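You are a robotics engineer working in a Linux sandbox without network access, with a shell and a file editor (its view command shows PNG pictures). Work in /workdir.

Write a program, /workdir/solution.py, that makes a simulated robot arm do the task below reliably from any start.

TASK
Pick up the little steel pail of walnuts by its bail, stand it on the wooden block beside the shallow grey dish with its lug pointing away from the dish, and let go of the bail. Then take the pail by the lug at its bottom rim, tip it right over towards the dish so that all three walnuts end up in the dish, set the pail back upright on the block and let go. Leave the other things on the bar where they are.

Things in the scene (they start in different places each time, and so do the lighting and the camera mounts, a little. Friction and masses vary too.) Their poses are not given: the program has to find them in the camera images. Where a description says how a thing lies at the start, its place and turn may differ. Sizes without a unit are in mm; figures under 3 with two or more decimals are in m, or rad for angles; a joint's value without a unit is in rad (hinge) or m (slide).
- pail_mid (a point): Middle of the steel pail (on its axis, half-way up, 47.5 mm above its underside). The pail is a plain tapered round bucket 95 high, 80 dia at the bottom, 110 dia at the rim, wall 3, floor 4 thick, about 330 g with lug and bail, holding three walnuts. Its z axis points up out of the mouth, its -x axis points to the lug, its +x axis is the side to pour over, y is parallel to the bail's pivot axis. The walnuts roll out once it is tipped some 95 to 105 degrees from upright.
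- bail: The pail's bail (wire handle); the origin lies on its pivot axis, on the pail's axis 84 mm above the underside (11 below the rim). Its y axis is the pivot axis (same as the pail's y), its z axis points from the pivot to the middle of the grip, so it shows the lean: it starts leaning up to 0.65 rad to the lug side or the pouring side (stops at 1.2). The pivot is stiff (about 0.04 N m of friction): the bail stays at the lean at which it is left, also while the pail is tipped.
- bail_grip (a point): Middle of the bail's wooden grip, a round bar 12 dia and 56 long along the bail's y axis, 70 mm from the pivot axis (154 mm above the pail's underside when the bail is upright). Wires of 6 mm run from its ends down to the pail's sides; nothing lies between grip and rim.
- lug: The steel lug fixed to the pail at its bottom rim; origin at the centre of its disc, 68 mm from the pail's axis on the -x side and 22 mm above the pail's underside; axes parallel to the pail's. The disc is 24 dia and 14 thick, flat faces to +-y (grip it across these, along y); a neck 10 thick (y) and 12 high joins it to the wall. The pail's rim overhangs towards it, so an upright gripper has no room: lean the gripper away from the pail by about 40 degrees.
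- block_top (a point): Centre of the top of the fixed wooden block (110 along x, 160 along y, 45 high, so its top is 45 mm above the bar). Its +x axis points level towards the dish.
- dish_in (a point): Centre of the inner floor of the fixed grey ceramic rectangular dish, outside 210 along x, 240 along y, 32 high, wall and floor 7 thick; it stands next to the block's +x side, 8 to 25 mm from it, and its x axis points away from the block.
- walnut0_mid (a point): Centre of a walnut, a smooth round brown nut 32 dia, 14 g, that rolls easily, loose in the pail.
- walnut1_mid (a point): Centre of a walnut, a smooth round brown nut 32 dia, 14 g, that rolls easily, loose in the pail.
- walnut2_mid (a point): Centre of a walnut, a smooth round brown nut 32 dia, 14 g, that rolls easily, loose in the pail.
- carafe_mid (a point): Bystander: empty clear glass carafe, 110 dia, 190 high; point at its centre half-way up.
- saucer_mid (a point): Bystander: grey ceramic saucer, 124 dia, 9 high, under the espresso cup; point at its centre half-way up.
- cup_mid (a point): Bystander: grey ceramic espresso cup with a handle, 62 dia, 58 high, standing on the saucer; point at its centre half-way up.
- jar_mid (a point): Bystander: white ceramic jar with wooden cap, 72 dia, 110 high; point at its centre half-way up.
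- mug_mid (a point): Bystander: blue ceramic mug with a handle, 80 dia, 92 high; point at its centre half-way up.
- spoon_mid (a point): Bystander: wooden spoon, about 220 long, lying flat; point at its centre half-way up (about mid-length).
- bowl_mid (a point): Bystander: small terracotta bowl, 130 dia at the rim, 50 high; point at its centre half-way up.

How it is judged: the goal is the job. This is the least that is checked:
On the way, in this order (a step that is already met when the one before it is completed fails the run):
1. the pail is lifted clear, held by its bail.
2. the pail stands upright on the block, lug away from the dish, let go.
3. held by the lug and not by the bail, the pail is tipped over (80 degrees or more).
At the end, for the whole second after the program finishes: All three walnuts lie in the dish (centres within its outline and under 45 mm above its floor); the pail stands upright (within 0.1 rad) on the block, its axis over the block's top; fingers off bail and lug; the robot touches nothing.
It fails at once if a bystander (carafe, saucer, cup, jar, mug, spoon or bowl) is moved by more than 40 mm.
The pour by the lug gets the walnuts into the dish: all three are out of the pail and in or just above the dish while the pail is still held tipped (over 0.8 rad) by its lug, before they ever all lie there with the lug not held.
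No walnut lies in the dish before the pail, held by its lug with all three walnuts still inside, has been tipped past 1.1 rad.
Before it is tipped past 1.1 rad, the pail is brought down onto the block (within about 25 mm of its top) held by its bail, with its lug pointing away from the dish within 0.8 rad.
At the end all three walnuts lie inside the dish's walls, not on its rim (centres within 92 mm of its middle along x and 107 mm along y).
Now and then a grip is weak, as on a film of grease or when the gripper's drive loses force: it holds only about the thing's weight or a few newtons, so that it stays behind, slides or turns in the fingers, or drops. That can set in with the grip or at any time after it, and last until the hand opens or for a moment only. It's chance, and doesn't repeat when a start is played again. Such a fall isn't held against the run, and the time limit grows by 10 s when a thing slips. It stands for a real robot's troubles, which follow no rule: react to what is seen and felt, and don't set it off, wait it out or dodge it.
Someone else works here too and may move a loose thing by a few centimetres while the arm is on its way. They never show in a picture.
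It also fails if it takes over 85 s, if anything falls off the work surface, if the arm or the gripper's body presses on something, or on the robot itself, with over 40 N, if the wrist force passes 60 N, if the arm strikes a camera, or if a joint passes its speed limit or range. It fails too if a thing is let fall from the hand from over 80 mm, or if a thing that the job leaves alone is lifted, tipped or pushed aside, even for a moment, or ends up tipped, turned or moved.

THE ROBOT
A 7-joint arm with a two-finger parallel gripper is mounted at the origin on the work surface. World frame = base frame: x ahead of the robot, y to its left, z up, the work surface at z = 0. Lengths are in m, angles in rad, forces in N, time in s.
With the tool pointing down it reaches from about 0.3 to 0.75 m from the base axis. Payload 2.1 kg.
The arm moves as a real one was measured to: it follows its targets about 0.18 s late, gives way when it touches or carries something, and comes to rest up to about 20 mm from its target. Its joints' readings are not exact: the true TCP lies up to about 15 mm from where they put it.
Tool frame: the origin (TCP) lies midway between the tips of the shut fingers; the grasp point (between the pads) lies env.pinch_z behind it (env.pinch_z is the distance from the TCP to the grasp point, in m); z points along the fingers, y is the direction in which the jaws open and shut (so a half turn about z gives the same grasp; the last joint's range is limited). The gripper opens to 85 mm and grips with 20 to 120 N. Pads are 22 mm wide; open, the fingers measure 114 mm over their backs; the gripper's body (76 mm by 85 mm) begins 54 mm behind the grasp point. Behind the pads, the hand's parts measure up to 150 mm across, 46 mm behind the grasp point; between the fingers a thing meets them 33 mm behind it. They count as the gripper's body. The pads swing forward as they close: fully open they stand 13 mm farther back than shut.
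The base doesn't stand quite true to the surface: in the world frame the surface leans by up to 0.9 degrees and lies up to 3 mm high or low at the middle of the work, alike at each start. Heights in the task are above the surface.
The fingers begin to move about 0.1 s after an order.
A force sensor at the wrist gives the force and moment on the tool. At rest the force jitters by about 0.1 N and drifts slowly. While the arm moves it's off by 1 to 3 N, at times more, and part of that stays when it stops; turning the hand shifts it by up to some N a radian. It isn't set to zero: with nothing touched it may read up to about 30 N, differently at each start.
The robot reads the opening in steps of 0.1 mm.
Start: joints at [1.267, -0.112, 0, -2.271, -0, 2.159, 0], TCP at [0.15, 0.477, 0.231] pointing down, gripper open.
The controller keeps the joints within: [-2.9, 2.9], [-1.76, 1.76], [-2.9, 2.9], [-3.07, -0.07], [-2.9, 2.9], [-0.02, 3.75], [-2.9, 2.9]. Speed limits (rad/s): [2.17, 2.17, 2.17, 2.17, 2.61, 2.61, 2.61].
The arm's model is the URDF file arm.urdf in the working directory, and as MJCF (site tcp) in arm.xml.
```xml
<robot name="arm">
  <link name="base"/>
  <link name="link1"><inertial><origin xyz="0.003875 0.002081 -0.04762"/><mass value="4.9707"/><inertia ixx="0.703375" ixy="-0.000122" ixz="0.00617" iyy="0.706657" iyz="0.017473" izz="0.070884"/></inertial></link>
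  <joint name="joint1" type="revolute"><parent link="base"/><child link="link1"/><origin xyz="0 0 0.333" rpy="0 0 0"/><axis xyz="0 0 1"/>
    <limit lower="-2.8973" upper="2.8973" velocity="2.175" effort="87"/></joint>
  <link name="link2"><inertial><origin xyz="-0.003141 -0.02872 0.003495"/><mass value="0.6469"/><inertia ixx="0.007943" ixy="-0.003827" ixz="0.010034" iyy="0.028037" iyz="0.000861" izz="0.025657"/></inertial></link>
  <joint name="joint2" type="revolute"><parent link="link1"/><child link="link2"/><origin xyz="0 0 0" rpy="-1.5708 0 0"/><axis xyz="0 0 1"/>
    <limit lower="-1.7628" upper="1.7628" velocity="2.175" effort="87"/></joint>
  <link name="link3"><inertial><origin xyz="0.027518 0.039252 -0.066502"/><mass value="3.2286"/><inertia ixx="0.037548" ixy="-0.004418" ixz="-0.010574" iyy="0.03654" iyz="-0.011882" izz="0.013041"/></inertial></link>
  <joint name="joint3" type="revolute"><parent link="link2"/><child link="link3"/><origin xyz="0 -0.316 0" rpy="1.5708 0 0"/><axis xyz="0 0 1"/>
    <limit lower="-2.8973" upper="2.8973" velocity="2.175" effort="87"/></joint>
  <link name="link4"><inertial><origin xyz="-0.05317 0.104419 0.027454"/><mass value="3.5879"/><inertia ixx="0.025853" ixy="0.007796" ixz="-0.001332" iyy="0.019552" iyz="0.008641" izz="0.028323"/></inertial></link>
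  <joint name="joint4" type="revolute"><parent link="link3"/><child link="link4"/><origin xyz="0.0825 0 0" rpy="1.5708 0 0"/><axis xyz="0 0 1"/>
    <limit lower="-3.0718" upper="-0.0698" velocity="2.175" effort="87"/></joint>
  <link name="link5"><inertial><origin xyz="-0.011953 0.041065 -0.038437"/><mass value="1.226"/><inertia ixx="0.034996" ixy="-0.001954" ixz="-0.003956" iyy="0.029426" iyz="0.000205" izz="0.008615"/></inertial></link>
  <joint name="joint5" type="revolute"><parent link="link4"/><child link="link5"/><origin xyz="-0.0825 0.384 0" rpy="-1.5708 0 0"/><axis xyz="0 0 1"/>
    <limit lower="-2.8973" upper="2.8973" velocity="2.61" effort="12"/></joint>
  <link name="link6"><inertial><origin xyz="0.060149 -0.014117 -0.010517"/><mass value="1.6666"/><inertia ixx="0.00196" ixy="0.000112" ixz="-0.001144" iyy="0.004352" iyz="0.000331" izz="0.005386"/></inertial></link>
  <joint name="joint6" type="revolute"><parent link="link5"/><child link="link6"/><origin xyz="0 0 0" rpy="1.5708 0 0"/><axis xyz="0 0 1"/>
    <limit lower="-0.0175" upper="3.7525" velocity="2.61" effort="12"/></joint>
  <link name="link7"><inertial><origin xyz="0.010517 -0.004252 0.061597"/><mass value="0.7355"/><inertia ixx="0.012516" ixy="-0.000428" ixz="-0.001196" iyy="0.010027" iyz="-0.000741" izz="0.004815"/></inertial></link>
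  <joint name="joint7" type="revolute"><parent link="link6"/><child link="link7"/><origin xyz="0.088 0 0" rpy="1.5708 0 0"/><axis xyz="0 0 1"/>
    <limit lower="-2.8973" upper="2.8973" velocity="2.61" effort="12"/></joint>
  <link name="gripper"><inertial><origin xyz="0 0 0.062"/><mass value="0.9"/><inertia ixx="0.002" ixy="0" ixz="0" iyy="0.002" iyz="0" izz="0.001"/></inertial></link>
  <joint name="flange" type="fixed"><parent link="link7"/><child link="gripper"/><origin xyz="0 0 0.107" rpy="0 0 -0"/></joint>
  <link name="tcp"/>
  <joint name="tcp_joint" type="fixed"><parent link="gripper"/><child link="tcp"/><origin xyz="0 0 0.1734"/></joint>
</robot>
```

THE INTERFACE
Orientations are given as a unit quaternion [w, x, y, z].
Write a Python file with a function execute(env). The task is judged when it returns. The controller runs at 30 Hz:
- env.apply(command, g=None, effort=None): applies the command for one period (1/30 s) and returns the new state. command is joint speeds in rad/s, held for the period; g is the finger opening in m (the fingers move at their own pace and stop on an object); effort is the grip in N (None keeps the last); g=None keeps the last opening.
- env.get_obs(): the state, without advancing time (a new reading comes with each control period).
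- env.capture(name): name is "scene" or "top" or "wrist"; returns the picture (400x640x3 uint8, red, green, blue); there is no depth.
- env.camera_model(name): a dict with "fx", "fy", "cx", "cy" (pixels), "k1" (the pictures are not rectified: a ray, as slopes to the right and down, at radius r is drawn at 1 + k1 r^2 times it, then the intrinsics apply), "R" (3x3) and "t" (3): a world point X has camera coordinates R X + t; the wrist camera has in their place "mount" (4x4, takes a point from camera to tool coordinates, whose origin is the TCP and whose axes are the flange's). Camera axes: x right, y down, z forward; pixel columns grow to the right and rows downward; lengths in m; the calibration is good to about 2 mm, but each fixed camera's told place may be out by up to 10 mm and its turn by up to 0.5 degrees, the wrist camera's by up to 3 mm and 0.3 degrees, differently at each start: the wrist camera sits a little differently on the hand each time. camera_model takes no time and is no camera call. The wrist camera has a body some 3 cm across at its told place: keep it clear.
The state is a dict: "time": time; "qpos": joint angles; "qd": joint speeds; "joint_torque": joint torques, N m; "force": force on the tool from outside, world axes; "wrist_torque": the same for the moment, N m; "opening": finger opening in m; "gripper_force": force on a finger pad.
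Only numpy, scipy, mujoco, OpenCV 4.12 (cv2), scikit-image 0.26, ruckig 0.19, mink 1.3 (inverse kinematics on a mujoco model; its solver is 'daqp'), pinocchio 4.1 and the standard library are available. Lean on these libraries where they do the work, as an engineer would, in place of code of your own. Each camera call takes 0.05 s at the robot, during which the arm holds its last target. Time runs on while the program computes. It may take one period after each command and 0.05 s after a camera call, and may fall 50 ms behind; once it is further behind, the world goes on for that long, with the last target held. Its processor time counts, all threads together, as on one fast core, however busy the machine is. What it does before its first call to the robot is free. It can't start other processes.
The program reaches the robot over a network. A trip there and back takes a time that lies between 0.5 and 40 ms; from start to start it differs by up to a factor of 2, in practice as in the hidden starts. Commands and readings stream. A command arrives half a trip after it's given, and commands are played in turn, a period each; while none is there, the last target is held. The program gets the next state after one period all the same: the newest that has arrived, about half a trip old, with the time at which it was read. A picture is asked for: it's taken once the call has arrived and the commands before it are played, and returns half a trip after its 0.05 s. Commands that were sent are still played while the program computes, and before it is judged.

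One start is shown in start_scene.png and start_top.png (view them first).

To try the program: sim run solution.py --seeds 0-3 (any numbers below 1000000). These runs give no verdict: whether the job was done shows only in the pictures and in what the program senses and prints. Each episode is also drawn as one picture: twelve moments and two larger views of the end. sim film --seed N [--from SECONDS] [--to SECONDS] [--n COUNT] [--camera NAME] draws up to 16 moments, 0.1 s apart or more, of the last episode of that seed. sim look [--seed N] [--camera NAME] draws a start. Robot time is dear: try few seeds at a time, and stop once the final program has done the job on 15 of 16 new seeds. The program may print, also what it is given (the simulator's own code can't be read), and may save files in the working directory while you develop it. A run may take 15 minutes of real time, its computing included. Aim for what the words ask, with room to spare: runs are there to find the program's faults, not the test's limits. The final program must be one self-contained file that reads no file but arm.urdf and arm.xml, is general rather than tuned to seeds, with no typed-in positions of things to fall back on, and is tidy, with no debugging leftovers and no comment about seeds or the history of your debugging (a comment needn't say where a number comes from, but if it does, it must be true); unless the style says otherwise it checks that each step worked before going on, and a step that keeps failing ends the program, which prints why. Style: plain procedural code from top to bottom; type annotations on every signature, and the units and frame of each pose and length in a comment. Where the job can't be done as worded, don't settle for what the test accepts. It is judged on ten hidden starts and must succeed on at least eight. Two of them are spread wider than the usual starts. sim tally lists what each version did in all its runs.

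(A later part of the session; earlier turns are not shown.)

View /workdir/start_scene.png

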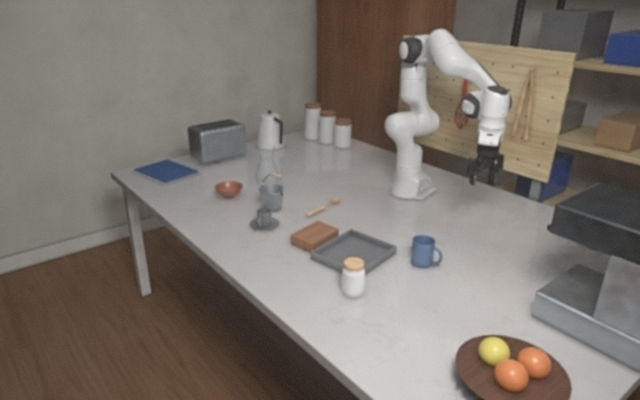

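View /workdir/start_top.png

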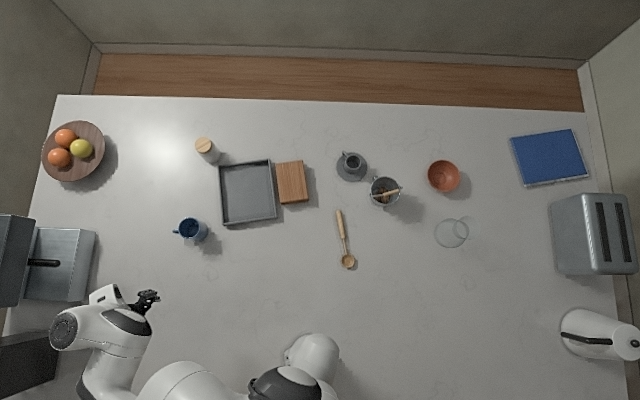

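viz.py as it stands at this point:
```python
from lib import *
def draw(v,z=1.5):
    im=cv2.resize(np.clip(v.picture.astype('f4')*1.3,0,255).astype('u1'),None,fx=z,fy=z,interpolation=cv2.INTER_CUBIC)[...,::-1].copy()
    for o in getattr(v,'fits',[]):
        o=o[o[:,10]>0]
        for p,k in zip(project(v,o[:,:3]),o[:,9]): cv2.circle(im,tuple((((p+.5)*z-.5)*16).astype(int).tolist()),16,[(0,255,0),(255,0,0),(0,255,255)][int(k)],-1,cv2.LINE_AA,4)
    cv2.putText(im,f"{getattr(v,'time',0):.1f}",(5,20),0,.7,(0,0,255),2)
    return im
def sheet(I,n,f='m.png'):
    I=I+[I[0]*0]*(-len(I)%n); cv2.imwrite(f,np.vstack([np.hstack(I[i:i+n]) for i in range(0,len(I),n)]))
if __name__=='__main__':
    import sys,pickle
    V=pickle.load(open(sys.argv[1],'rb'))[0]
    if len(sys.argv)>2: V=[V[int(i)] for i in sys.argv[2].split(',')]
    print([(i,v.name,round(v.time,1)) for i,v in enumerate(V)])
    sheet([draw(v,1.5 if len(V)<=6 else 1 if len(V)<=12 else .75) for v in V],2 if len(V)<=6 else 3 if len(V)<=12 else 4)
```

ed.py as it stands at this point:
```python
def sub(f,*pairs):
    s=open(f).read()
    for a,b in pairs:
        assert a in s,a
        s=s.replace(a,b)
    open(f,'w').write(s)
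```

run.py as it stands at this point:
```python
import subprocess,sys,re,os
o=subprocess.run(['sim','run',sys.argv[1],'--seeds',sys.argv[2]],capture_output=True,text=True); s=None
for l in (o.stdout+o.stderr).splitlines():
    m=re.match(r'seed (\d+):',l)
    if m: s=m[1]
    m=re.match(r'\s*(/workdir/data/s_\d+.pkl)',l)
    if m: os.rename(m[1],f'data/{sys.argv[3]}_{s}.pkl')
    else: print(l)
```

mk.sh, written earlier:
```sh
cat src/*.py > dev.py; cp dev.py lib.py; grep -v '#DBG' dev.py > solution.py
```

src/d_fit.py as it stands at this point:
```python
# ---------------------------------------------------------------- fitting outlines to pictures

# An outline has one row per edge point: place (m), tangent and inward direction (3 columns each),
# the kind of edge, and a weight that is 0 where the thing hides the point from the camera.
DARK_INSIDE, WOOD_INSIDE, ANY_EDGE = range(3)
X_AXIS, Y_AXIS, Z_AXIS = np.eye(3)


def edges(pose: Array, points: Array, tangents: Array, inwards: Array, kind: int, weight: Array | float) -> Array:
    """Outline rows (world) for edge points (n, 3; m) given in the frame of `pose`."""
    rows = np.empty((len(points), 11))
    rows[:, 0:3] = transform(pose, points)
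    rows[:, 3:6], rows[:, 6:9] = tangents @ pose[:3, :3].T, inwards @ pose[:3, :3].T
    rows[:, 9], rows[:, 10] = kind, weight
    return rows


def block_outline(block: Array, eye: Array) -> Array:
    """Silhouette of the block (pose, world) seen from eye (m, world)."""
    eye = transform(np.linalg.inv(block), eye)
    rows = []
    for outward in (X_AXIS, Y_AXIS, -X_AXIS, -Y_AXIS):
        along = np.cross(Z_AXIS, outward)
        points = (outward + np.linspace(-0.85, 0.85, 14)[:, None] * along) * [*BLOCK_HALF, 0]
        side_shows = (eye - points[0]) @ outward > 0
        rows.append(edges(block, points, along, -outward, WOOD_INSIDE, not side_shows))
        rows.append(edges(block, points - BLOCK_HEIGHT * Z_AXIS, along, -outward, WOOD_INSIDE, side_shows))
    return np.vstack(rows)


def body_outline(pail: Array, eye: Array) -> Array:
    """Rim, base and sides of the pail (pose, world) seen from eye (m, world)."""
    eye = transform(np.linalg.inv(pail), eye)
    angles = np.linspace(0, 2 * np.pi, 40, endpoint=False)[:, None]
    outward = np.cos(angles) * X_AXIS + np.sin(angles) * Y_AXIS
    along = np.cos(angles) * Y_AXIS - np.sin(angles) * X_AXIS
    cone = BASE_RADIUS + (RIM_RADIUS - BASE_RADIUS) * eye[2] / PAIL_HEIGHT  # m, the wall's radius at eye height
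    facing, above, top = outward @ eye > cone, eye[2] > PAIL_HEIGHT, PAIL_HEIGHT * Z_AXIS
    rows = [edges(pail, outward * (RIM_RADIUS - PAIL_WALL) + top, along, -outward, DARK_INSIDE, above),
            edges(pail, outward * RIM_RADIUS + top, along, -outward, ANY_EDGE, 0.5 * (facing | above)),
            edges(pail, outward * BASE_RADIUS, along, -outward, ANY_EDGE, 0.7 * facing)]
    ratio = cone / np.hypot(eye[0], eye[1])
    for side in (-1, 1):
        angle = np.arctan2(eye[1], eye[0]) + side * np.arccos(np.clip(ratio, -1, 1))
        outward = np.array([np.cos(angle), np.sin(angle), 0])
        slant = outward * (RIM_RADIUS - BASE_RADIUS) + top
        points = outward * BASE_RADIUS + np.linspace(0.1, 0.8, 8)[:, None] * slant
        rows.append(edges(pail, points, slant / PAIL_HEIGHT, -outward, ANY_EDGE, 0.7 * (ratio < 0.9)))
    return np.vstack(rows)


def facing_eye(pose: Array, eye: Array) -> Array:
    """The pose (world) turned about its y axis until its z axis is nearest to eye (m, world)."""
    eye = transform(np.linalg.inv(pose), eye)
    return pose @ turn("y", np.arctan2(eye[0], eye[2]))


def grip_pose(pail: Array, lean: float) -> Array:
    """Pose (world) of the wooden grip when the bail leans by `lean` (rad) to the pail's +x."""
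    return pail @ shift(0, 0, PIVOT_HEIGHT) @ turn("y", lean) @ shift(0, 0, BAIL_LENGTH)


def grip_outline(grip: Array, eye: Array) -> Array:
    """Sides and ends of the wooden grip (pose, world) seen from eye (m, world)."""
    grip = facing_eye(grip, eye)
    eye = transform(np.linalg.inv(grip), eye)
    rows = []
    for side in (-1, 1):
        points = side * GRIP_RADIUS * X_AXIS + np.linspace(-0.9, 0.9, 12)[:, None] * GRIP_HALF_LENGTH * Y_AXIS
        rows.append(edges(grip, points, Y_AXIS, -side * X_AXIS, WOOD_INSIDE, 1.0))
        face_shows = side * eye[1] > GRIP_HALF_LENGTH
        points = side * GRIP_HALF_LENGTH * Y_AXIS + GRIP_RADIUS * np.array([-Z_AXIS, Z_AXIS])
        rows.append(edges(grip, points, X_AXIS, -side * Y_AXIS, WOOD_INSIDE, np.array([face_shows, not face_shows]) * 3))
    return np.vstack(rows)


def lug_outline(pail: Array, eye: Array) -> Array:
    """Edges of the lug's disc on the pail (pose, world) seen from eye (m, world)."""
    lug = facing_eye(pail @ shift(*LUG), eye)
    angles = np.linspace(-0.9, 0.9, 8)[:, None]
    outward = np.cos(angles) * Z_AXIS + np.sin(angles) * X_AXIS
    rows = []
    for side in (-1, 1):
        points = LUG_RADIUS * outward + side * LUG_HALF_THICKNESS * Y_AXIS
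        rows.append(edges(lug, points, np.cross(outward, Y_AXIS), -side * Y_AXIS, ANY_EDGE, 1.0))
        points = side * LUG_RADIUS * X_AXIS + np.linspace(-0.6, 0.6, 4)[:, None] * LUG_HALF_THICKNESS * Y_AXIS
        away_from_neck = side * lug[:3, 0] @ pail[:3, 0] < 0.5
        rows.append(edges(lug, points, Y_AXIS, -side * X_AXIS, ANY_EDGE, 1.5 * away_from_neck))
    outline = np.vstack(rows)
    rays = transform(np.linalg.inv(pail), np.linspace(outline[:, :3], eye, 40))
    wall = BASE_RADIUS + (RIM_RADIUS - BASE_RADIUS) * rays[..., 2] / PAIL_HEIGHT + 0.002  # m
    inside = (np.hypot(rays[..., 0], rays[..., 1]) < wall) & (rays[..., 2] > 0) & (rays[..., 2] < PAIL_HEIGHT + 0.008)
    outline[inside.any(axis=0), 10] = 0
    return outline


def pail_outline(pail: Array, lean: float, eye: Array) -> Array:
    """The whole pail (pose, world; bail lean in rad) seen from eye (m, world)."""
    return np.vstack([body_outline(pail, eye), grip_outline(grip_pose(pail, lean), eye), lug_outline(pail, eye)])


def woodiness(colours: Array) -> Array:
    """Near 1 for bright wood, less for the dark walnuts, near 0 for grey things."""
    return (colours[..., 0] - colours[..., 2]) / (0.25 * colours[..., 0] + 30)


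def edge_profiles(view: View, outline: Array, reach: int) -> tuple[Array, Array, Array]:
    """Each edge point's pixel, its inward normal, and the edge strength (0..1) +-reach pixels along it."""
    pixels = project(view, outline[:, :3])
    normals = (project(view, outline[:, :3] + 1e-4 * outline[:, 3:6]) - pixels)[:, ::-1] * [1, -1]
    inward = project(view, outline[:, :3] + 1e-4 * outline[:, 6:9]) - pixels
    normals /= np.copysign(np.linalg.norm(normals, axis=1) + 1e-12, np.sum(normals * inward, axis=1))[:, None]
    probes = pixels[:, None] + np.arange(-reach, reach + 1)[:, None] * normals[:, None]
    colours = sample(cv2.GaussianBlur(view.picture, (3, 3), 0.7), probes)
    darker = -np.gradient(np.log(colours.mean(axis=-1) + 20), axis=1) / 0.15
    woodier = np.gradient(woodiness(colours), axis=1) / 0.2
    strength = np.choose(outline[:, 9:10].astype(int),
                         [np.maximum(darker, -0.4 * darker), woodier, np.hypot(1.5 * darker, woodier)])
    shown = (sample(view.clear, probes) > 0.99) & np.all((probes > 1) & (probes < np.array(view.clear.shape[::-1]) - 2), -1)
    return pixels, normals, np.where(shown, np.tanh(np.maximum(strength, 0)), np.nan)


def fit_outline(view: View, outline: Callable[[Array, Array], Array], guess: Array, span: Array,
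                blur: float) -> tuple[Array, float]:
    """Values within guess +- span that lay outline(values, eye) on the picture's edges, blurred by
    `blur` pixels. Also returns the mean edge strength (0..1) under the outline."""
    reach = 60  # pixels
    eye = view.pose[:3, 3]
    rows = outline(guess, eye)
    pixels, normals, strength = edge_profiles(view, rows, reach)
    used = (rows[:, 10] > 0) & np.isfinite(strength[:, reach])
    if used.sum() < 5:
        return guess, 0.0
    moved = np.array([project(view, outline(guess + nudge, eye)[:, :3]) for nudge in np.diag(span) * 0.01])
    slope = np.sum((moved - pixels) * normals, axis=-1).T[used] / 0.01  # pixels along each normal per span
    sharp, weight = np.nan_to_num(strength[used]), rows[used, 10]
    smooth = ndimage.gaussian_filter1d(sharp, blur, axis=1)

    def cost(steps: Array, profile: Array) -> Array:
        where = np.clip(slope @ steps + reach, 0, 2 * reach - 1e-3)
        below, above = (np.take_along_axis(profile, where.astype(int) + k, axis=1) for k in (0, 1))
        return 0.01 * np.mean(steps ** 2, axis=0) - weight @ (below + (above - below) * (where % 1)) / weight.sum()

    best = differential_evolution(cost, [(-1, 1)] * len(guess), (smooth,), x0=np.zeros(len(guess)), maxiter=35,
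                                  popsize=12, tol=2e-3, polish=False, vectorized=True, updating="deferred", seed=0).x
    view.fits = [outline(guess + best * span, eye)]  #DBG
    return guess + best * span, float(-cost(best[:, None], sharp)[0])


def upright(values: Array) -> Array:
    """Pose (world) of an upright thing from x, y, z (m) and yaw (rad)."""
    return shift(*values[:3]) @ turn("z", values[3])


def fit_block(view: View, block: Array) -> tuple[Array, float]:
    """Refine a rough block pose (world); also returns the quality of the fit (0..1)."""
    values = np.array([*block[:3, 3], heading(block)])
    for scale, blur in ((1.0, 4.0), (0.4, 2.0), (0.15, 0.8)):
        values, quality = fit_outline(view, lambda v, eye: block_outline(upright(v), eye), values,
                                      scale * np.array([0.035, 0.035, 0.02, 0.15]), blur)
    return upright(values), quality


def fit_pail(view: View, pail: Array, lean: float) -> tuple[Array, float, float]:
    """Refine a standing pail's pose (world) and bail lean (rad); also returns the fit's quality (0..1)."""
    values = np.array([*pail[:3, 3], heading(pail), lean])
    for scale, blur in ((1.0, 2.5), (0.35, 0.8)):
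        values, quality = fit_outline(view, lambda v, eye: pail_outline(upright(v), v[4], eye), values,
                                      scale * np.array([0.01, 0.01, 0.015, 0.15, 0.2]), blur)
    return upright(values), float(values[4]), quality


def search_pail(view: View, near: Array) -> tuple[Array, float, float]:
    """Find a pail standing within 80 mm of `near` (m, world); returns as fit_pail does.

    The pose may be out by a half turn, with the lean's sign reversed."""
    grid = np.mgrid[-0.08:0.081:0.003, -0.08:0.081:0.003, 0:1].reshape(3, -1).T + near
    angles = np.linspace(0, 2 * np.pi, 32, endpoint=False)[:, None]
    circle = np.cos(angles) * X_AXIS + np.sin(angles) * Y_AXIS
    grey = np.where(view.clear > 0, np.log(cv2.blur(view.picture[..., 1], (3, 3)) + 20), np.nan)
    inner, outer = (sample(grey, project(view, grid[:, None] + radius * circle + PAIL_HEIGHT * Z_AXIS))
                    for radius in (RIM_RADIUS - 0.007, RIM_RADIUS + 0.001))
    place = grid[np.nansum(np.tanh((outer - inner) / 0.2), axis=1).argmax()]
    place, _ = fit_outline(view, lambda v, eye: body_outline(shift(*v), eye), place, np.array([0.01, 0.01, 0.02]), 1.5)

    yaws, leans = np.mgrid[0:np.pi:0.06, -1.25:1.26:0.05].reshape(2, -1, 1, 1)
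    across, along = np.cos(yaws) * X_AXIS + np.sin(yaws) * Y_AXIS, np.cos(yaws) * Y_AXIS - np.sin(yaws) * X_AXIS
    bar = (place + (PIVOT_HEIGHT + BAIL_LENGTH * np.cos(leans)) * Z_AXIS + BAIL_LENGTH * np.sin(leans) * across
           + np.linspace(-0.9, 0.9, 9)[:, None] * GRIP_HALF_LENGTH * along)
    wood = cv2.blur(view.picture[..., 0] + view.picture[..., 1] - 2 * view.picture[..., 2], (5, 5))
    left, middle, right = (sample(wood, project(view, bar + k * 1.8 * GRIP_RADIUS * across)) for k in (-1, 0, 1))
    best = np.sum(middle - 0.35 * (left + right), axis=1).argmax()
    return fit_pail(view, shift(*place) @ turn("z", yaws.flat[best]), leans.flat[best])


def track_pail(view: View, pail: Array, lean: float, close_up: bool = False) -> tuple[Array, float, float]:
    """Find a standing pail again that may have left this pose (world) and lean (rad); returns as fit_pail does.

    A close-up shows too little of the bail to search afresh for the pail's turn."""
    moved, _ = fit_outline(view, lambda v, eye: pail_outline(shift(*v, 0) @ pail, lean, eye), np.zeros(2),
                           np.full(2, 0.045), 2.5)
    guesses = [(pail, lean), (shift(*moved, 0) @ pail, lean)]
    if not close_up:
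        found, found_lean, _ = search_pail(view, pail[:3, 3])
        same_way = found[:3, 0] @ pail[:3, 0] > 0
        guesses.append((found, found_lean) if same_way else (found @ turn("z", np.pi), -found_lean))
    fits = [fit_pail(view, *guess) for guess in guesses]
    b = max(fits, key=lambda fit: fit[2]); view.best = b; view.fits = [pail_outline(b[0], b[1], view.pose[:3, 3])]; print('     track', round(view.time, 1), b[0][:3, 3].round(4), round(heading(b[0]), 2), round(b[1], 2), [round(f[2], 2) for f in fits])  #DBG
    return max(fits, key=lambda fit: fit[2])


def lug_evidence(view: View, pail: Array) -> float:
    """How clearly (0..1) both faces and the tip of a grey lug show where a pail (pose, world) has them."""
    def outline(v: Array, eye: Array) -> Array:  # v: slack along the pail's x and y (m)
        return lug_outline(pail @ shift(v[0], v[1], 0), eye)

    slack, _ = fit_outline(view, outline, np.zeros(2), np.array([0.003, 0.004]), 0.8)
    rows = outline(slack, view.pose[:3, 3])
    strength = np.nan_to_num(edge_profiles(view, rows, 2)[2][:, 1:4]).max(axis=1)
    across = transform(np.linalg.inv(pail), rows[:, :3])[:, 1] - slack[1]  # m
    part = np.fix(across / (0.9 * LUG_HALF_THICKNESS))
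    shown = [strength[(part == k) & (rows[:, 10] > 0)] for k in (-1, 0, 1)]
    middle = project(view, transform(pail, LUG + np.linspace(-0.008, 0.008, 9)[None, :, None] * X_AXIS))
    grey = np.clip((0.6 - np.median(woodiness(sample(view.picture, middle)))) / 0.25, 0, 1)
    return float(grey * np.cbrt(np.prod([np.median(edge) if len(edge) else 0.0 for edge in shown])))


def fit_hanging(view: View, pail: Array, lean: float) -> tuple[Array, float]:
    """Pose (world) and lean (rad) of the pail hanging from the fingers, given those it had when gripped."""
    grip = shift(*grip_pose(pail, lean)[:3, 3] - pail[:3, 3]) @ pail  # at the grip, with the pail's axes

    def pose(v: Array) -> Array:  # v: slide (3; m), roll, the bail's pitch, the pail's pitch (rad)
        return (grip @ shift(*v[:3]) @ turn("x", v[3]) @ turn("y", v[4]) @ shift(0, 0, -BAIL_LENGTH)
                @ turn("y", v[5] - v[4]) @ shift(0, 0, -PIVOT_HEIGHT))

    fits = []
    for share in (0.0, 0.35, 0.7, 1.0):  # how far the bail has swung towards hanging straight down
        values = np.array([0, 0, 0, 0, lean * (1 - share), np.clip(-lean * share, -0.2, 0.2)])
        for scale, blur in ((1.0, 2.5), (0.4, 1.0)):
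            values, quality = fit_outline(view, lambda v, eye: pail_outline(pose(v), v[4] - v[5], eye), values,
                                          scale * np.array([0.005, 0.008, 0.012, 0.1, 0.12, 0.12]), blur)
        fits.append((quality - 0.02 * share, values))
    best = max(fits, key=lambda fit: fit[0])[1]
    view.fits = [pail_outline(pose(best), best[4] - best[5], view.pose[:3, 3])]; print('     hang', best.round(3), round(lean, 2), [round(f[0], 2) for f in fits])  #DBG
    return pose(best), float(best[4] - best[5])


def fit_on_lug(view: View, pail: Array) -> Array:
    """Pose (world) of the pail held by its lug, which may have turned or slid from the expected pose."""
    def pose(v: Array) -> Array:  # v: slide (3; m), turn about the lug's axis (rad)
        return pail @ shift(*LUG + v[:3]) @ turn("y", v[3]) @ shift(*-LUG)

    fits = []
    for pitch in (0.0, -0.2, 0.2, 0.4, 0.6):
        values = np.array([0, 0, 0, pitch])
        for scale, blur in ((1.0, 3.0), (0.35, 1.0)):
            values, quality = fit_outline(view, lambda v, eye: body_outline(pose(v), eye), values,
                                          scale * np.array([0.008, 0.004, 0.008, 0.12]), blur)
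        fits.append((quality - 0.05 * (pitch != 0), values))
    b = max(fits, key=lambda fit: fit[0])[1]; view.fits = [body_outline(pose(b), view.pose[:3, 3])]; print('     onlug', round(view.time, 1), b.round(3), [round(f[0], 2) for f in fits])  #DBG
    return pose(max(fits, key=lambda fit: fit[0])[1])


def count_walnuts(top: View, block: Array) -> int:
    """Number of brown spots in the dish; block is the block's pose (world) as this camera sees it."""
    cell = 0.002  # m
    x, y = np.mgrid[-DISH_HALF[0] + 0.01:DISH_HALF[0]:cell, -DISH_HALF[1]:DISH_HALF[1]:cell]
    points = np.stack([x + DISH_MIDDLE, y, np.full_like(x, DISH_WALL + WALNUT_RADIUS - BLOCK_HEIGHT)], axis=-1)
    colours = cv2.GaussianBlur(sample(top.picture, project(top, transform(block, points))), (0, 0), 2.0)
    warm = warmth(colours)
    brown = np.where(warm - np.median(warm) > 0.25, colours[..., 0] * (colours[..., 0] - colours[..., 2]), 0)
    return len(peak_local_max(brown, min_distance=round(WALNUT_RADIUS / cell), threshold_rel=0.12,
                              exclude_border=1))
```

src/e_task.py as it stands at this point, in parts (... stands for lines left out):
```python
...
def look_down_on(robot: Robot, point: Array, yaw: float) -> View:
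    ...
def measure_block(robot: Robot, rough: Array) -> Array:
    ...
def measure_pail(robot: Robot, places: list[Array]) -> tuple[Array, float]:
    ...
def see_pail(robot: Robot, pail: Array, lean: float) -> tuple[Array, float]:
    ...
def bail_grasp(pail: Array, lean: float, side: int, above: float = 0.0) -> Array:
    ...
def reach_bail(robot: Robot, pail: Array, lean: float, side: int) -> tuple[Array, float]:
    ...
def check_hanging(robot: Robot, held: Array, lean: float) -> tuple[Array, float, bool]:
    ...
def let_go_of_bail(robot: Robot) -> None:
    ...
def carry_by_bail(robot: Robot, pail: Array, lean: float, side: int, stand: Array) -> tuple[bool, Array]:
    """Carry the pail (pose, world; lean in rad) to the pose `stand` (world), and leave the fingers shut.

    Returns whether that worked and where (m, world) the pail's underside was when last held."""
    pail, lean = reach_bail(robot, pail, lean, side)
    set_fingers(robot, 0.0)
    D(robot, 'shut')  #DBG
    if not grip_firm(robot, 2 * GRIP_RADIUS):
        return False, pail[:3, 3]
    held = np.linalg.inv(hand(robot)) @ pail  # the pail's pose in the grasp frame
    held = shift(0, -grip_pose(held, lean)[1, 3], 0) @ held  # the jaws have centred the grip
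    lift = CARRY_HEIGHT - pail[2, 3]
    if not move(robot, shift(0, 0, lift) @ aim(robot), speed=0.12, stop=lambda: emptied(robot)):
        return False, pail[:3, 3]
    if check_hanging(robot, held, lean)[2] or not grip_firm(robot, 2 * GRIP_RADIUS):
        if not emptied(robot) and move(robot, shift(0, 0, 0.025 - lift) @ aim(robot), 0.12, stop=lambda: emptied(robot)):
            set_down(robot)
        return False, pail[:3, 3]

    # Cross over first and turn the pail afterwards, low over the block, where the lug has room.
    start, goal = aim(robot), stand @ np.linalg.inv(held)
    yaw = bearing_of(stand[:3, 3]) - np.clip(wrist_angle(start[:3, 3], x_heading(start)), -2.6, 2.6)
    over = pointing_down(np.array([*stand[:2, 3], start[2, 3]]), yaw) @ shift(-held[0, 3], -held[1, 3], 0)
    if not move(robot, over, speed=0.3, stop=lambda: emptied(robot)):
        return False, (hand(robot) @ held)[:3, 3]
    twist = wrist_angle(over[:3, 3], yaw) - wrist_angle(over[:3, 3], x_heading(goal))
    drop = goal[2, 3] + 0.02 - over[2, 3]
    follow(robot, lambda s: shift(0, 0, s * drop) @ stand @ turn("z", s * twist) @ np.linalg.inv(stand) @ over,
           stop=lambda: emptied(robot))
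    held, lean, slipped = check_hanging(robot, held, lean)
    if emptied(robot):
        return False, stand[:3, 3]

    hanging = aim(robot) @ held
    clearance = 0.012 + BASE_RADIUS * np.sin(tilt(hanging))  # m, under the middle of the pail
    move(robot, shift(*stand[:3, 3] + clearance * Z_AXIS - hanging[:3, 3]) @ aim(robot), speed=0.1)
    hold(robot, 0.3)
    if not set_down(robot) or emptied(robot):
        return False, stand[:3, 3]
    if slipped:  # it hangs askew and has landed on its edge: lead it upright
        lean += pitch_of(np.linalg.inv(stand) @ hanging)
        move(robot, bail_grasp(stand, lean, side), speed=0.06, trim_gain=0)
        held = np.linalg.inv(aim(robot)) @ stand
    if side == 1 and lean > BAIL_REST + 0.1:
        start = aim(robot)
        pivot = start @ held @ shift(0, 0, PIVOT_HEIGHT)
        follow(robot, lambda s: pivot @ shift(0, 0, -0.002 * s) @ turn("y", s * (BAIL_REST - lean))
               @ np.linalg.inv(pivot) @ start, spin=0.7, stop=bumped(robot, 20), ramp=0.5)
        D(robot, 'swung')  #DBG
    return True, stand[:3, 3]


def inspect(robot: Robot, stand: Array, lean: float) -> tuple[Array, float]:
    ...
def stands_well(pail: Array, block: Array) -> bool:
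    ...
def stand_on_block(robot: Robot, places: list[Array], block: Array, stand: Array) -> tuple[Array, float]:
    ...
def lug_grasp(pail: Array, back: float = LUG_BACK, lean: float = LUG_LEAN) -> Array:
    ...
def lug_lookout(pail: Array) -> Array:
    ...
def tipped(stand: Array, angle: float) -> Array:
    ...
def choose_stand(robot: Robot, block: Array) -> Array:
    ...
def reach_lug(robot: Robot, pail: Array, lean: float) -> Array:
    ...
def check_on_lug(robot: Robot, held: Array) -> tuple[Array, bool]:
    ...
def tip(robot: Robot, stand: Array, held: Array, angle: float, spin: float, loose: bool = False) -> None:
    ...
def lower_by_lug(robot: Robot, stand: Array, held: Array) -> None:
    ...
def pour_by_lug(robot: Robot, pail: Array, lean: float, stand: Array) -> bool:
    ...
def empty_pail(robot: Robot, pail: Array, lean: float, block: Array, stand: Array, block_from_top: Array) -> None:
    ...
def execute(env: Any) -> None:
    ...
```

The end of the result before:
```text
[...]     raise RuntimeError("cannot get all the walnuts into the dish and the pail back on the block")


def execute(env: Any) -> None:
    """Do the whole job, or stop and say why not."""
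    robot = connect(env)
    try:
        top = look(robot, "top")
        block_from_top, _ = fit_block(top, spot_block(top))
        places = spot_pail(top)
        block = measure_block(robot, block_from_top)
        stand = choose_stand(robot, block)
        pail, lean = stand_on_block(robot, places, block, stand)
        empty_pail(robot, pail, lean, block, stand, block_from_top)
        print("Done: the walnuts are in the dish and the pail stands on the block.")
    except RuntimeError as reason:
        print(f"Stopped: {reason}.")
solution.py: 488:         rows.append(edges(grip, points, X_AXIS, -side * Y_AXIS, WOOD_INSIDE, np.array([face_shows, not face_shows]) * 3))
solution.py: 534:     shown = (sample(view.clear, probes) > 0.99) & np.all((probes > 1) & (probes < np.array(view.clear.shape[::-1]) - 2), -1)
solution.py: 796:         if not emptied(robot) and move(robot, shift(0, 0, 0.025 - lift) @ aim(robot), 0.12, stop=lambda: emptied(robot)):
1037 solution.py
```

```bash
cd /workdir; for s in $(seq 500 535); do sim look --seed $s --camera top | awk '{print $2}'; done > l.txt; python -c "
from viz import *
sheet([cv2.imread(f.strip())[100:300,200:520] for f in open('l.txt')],6)"
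```

View /workdir/m.png

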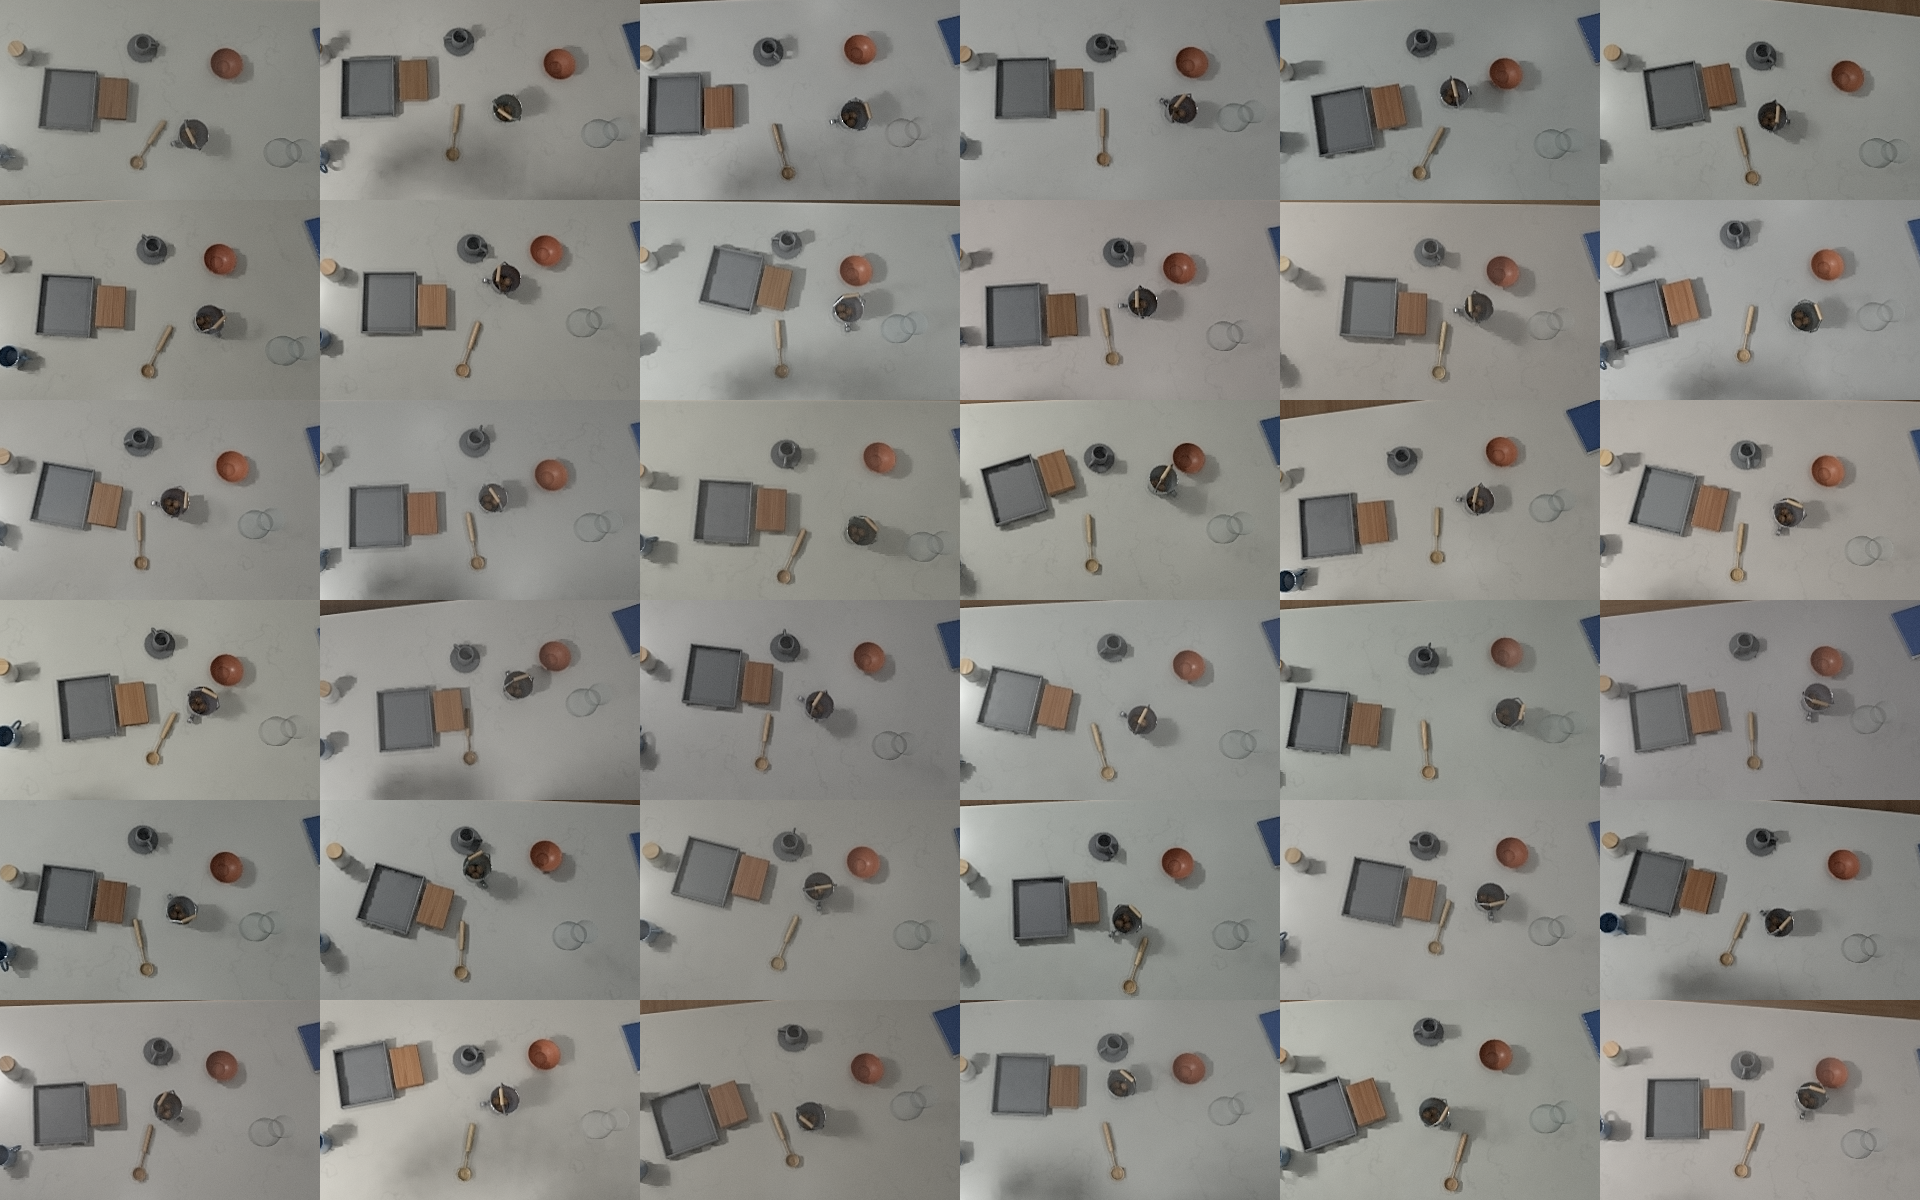

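```bash
cd /workdir; python - <<'E'
from ed import sub
sub('src/d_fit.py',("""        rows.append(edges(grip, points, X_AXIS, -side * Y_AXIS, WOOD_INSIDE, np.array([face_shows, not face_shows]) * 3))
""","""        weights = 3.0 * np.array([face_shows, not face_shows])
        rows.append(edges(grip, points, X_AXIS, -side * Y_AXIS, WOOD_INSIDE, weights))
"""),("""    shown = (sample(view.clear, probes) > 0.99) & np.all((probes > 1) & (probes < np.array(view.clear.shape[::-1]) - 2), -1)
""","""    framed = np.all((probes > 1) & (probes < np.array(view.clear.shape[::-1]) - 2), axis=-1)
    shown = framed & (sample(view.clear, probes) > 0.99)
"""),("within 80 mm","within 90 mm"),("-0.08:0.081:0.003, -0.08:0.081:0.003","-0.09:0.091:0.003, -0.09:0.091:0.003"))
sub('src/e_task.py',("""        if not emptied(robot) and move(robot, shift(0, 0, 0.025 - lift) @ aim(robot), 0.12, stop=lambda: emptied(robot)):
""","""        if move(robot, shift(0, 0, 0.025 - lift) @ aim(robot), speed=0.12, stop=lambda: emptied(robot)):
"""),("        return False, (hand(robot) @ held)[:3, 3]\n","        return False, (line(start, hand(robot))(0.85) @ held)[:3, 3]  # it fell before the fingers had shut\n"),
("""    held = np.linalg.inv(hand(robot)) @ pail  # the pail's pose in the grasp frame
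    held = shift""","""    held = np.linalg.inv(hand(robot)) @ pail  # the pail's pose in the grasp frame
    held = shift"""),("CARRY_HEIGHT - pail[2, 3]\n","CARRY_HEIGHT - pail[2, 3]  # m, world z\n"),("0.02 - over[2, 3]\n","0.02 - over[2, 3]  # m, world z\n"))
E
sh mk.sh; cat > t7.py <<'E'
from viz import *
import pickle
v=pickle.load(open('data/r_3.pkl','rb'))[0][0]; I=[]
for f in open('l.txt'):
    im=cv2.imread(f.strip()); v.picture=im[...,::-1].astype('f4')
    for k,p in enumerate(spot_pail(v)): cv2.putText(im,str(k),tuple(project(v,p+[0,0,.095]).astype(int).tolist()),0,.6,(0,255,0) if k==0 else (0,0,255),2)
    B=spot_block(v); a,b=project(v,transform(B,np.array([[0,0,0],[.15,0,0]]))).astype(int).tolist(); cv2.arrowedLine(im,a,b,(255,0,0),2)
    I.append(im[100:300,200:520])
sheet(I,6)
E
python t7.py | paste - -; F='drawn|hang|onlug|shut|opened|on lug|set down';for s in 508 515 522 525; do python run.py dev.py $s r | grep -vE "$F" | cut -d'|' -f1; done
```

View /workdir/m.png

```text
pail scores [1.17 0.84 0.81]	block score 1.6493297
pail scores [1.17 0.84 0.83]	block score 1.7247434
pail scores [1.2  0.88 0.78]	block score 1.6851004
pail scores [1.11 0.87 0.79]	block score 1.6871405
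pail scores [1.13 0.84 0.81]	block score 1.6641846
pail scores [1.17 0.86 0.79]	block score 1.7240987
pail scores [1.15 0.85 0.79]	block score 1.7477913
pail scores [1.06 0.84 0.8 ]	block score 1.6852709
pail scores [1.07 0.86 0.74]	block score 1.7110938
pail scores [1.13 0.83 0.77]	block score 1.7083126
pail scores [1.14 0.75 0.74]	block score 1.7092273
pail scores [1.17 0.75 0.73]	block score 1.6473392
pail scores [1.14 0.83 0.78]	block score 1.6798072
pail scores [1.13 0.77 0.72]	block score 1.7349484
pail scores [1.18 0.79 0.76]	block score 1.6800644
pail scores [1.01 0.87 0.77]	block score 1.6934375
pail scores [1.13 0.87 0.83]	block score 1.7466816
pail scores [1.07 0.79 0.71]	block score 1.7298763
pail scores [1.04 0.81 0.76]	block score 1.7088864
pail scores [1.19 0.84 0.8 ]	block score 1.6296151
pail scores [1.15 0.89 0.78]	block score 1.7275985
pail scores [1.17 0.8  0.78]	block score 1.6406633
pail scores [1.15 0.8  0.77]	block score 1.719907
pail scores [1.1  0.82 0.76]	block score 1.7143602
pail scores [1.14 0.83 0.77]	block score 1.7385836
pail scores [0.97 0.83 0.79]	block score 1.7094443
pail scores [1.12 0.81 0.72]	block score 1.6336086
pail scores [1.07 0.83 0.82]	block score 1.737725
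pail scores [1.14 0.84 0.81]	block score 1.7443434
pail scores [1.17 0.85 0.78]	block score 1.7225701
pail scores [1.2  0.95 0.84]	block score 1.6253023
pail scores [1.14 0.78 0.77]	block score 1.6735933
pail scores [1.17 0.8  0.77]	block score 1.6185045
pail scores [1.13 0.79 0.77]	block score 1.7034049
pail scores [1.17 0.85 0.77]	block score 1.7072783
pail scores [0.91 0.8  0.75]	block score 1.7041755
seed 508: ran (47.82 s, 3.66 s of it while the program computed)
  peaks (forces smoothed over 0.04 s; joint_speed as a share of its limit): {'wrist_N': 6.98, 'joint_speed': 0.55}
  printed:
    block score 1.7093933
    pail scores [1.07 0.82 0.74]
    3.09 block [ 0.6257 -0.0526  0.0481] 1.3444 0.5589 
    4.59 pail [ 0.504 -0.308  0.   ] [ 0.5318 -0.324   0.0045] 0.1666 0.5363 0.6078 
         track 6.2 [ 0.5295 -0.3303  0.0035] -2.97 -0.52 [0.45, 0.44, 0.44]
         track 8.0 [ 0.53   -0.3332  0.0027] 0.16 0.54 [0.59, 0.57, 0.62]
    7.99 lug [0.0388 0.7045] 
         track 9.5 [ 0.5267 -0.3335  0.0046] 0.12 0.53 [0.56, 0.57, 0.58]
         track 11.4 [ 0.5277 -0.3298  0.0053] 0.12 0.52 [0.52, 0.51, 0.52]
    11.39 at bail [-0.0046 -0.0003  0.0019] 
    21.23 swung 
         track 24.7 [ 0.6296 -0.0535  0.0431] 1.34 -0.24 [0.61, 0.61, 0.22]
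         lug on block 0.9718615412712097
         on block [ 0.    -0.004 -0.005] -0.0
         track 26.4 [ 0.6277 -0.0495  0.0416] 1.34 -0.23 [0.66, 0.67]
    26.43 at lug [0.0024 0.0166 0.0551] 
         track 28.2 [ 0.6276 -0.052   0.0434] 1.34 -0.27 [0.6, 0.6]
    28.2 at lug [ 0.0021 -0.0006 -0.0037] 
         track 46.2 [ 0.6306 -0.0548  0.0404] 1.34 -0.25 [0.62, 0.62, 0.23]
    Walnuts seen in the dish: 3.
         on block [-0.001  -0.0054 -0.0077] -0.0
    Done: the walnuts are in the dish and the pail stands on the block.
1 run
seed 515: ran (47.13 s, 3.77 s of it while the program computed)
  peaks (forces smoothed over 0.04 s; joint_speed as a share of its limit): {'wrist_N': 4.81, 'joint_speed': 0.53}
  printed:
    block score 1.6723042
    pail scores [1.01 0.87 0.76]
    3.1 block [0.6726 0.0716 0.0479] 1.8191 0.5354 
    4.88 pail [ 0.604 -0.332  0.   ] [ 0.6033 -0.3335  0.0055] 0.898 0.1483 0.5669 
         track 6.1 [ 0.6    -0.337   0.0051] -2.24 -0.12 [0.48, 0.49, 0.49]
         track 7.6 [ 0.6057 -0.3317  0.0033] 0.91 0.13 [0.54, 0.54, 0.55]
    7.61 lug [0.0238 0.4624] 
         track 9.1 [ 0.5995 -0.3393  0.0044] 0.86 0.14 [0.53, 0.54, 0.54]
         track 10.9 [ 0.6012 -0.3354  0.0069] 0.86 0.13 [0.49, 0.48, 0.49]
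    10.94 at bail [-0.0037 -0.0029 -0.0006] 
    20.34 swung 
         track 23.7 [0.6635 0.0848 0.0465] 1.8 -0.27 [0.53, 0.61, 0.6]
         lug on block 0.8408855199813843
         on block [ 0.015   0.0056 -0.0014] -0.02
         track 25.5 [0.6617 0.0862 0.0455] 1.8 -0.28 [0.65, 0.67]
    25.49 at lug [0.0015 0.0058 0.0493] 
         track 27.2 [0.6611 0.0855 0.047 ] 1.8 -0.28 [0.6, 0.6]
    27.22 at lug [ 0.0015  0.002  -0.001 ] 
         track 45.5 [0.6602 0.0712 0.0439] 1.81 -0.26 [0.6, 0.6, 0.22]
    Walnuts seen in the dish: 3.
         on block [ 0.0026  0.0121 -0.004 ] -0.01
    Done: the walnuts are in the dish and the pail stands on the block.
1 run
seed 522: ran (46.35 s, 3.73 s of it while the program computed)
  peaks (forces smoothed over 0.04 s; joint_speed as a share of its limit): {'wrist_N': 5.78, 'joint_speed': 0.53}
  printed:
    block score 1.7360637
    pail scores [1.16 0.8  0.76]
    2.48 block [0.486  0.1316 0.0429] 1.3892 0.4684 
    4.62 pail [ 0.468 -0.4    0.   ] [ 0.4772 -0.4077  0.0041] 1.1709 -0.3531 0.5737 
         track 5.8 [ 0.4711 -0.4101  0.0036] -2.04 0.36 [0.46, 0.46, 0.47]
         track 7.3 [ 0.4786 -0.4063  0.0028] 1.16 -0.33 [0.52, 0.51, 0.51]
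    7.35 lug [0.0349 0.422 ] 
         track 8.9 [ 0.4719 -0.4104  0.0045] 1.17 -0.35 [0.53, 0.53, 0.53]
         track 10.8 [ 0.4724 -0.4089  0.005 ] 1.18 -0.34 [0.5, 0.49, 0.49]
    10.77 at bail [-0.0014 -0.0028  0.0016] 
         track 22.8 [0.4875 0.1304 0.0384] 1.38 -0.68 [0.55, 0.57, 0.62]
         lug on block 0.5883252024650574
         on block [-0.0009 -0.0017 -0.0044] -0.01
         track 24.5 [0.4863 0.1294 0.0422] 1.37 -0.68 [0.52, 0.52]
    24.54 at lug [-0.0015  0.0141  0.0408] 
         track 26.2 [0.4861 0.1295 0.0422] 1.38 -0.67 [0.54, 0.54]
    26.22 at lug [ 0.0009 -0.0035 -0.0014] 
    The pail has shifted in the fingers.
         track 44.7 [0.4887 0.1307 0.0367] 1.38 -0.67 [0.65, 0.66, 0.64]
    Walnuts seen in the dish: 3.
         on block [-0.0004 -0.0028 -0.0062] -0.0
    Done: the walnuts are in the dish and the pail stands on the block.
1 run
seed 525: ran (50.28 s, 4.17 s of it while the program computed)
  peaks (forces smoothed over 0.04 s; joint_speed as a share of its limit): {'wrist_N': 6.39, 'joint_speed': 0.55}
  printed:
    block score 1.7072837
    pail scores [0.96 0.83 0.79]
    2.8 block [0.5212 0.0072 0.0427] 1.3034 0.5584 
    4.52 pail [ 0.648 -0.144  0.   ] [ 0.6679 -0.1488  0.0062] 0.5912 0.3754 0.5783 
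         track 6.1 [ 0.6683 -0.148   0.0047] -2.62 -0.36 [0.53, 0.53, 0.53]
         track 7.8 [ 0.6691 -0.1505  0.002 ] 0.59 0.35 [0.61, 0.61, 0.61]
    7.76 lug [0.274  0.4623] 
         track 9.4 [ 0.6674 -0.1517  0.0039] -2.59 -0.33 [0.51, 0.52, 0.51]
         track 11.2 [ 0.6698 -0.1518  0.0034] 0.58 0.36 [0.59, 0.59, 0.6]
    11.19 lug [0.4225 0.8784] 
         track 12.8 [ 0.6675 -0.1532  0.0043] 0.56 0.36 [0.58, 0.59, 0.59]
         track 14.7 [ 0.6666 -0.1488  0.0049] 0.54 0.35 [0.54, 0.54, 0.54]
    14.66 at bail [-0.0032  0.0003  0.0023] 
    23.64 swung 
         track 27.0 [0.5346 0.0045 0.0421] 1.3 -0.26 [0.62, 0.62, 0.62]
         lug on block 0.5751423239707947
         on block [ 0.0009 -0.0137 -0.0006] -0.0
         track 28.8 [0.5325 0.0055 0.044 ] 1.3 -0.23 [0.69, 0.7]
    28.76 at lug [-0.001   0.0117  0.0431] 
         track 30.5 [0.5324 0.0054 0.044 ] 1.28 -0.26 [0.63, 0.63]
    30.46 at lug [ 0.0028  0.0017 -0.001 ] 
         track 48.6 [0.5258 0.0084 0.0407] 1.29 -0.26 [0.63, 0.64, 0.64]
    Walnuts seen in the dish: 3.
         on block [ 0.0024 -0.0042 -0.0021] -0.01
    Done: the walnuts are in the dish and the pail stands on the block.
1 run
```

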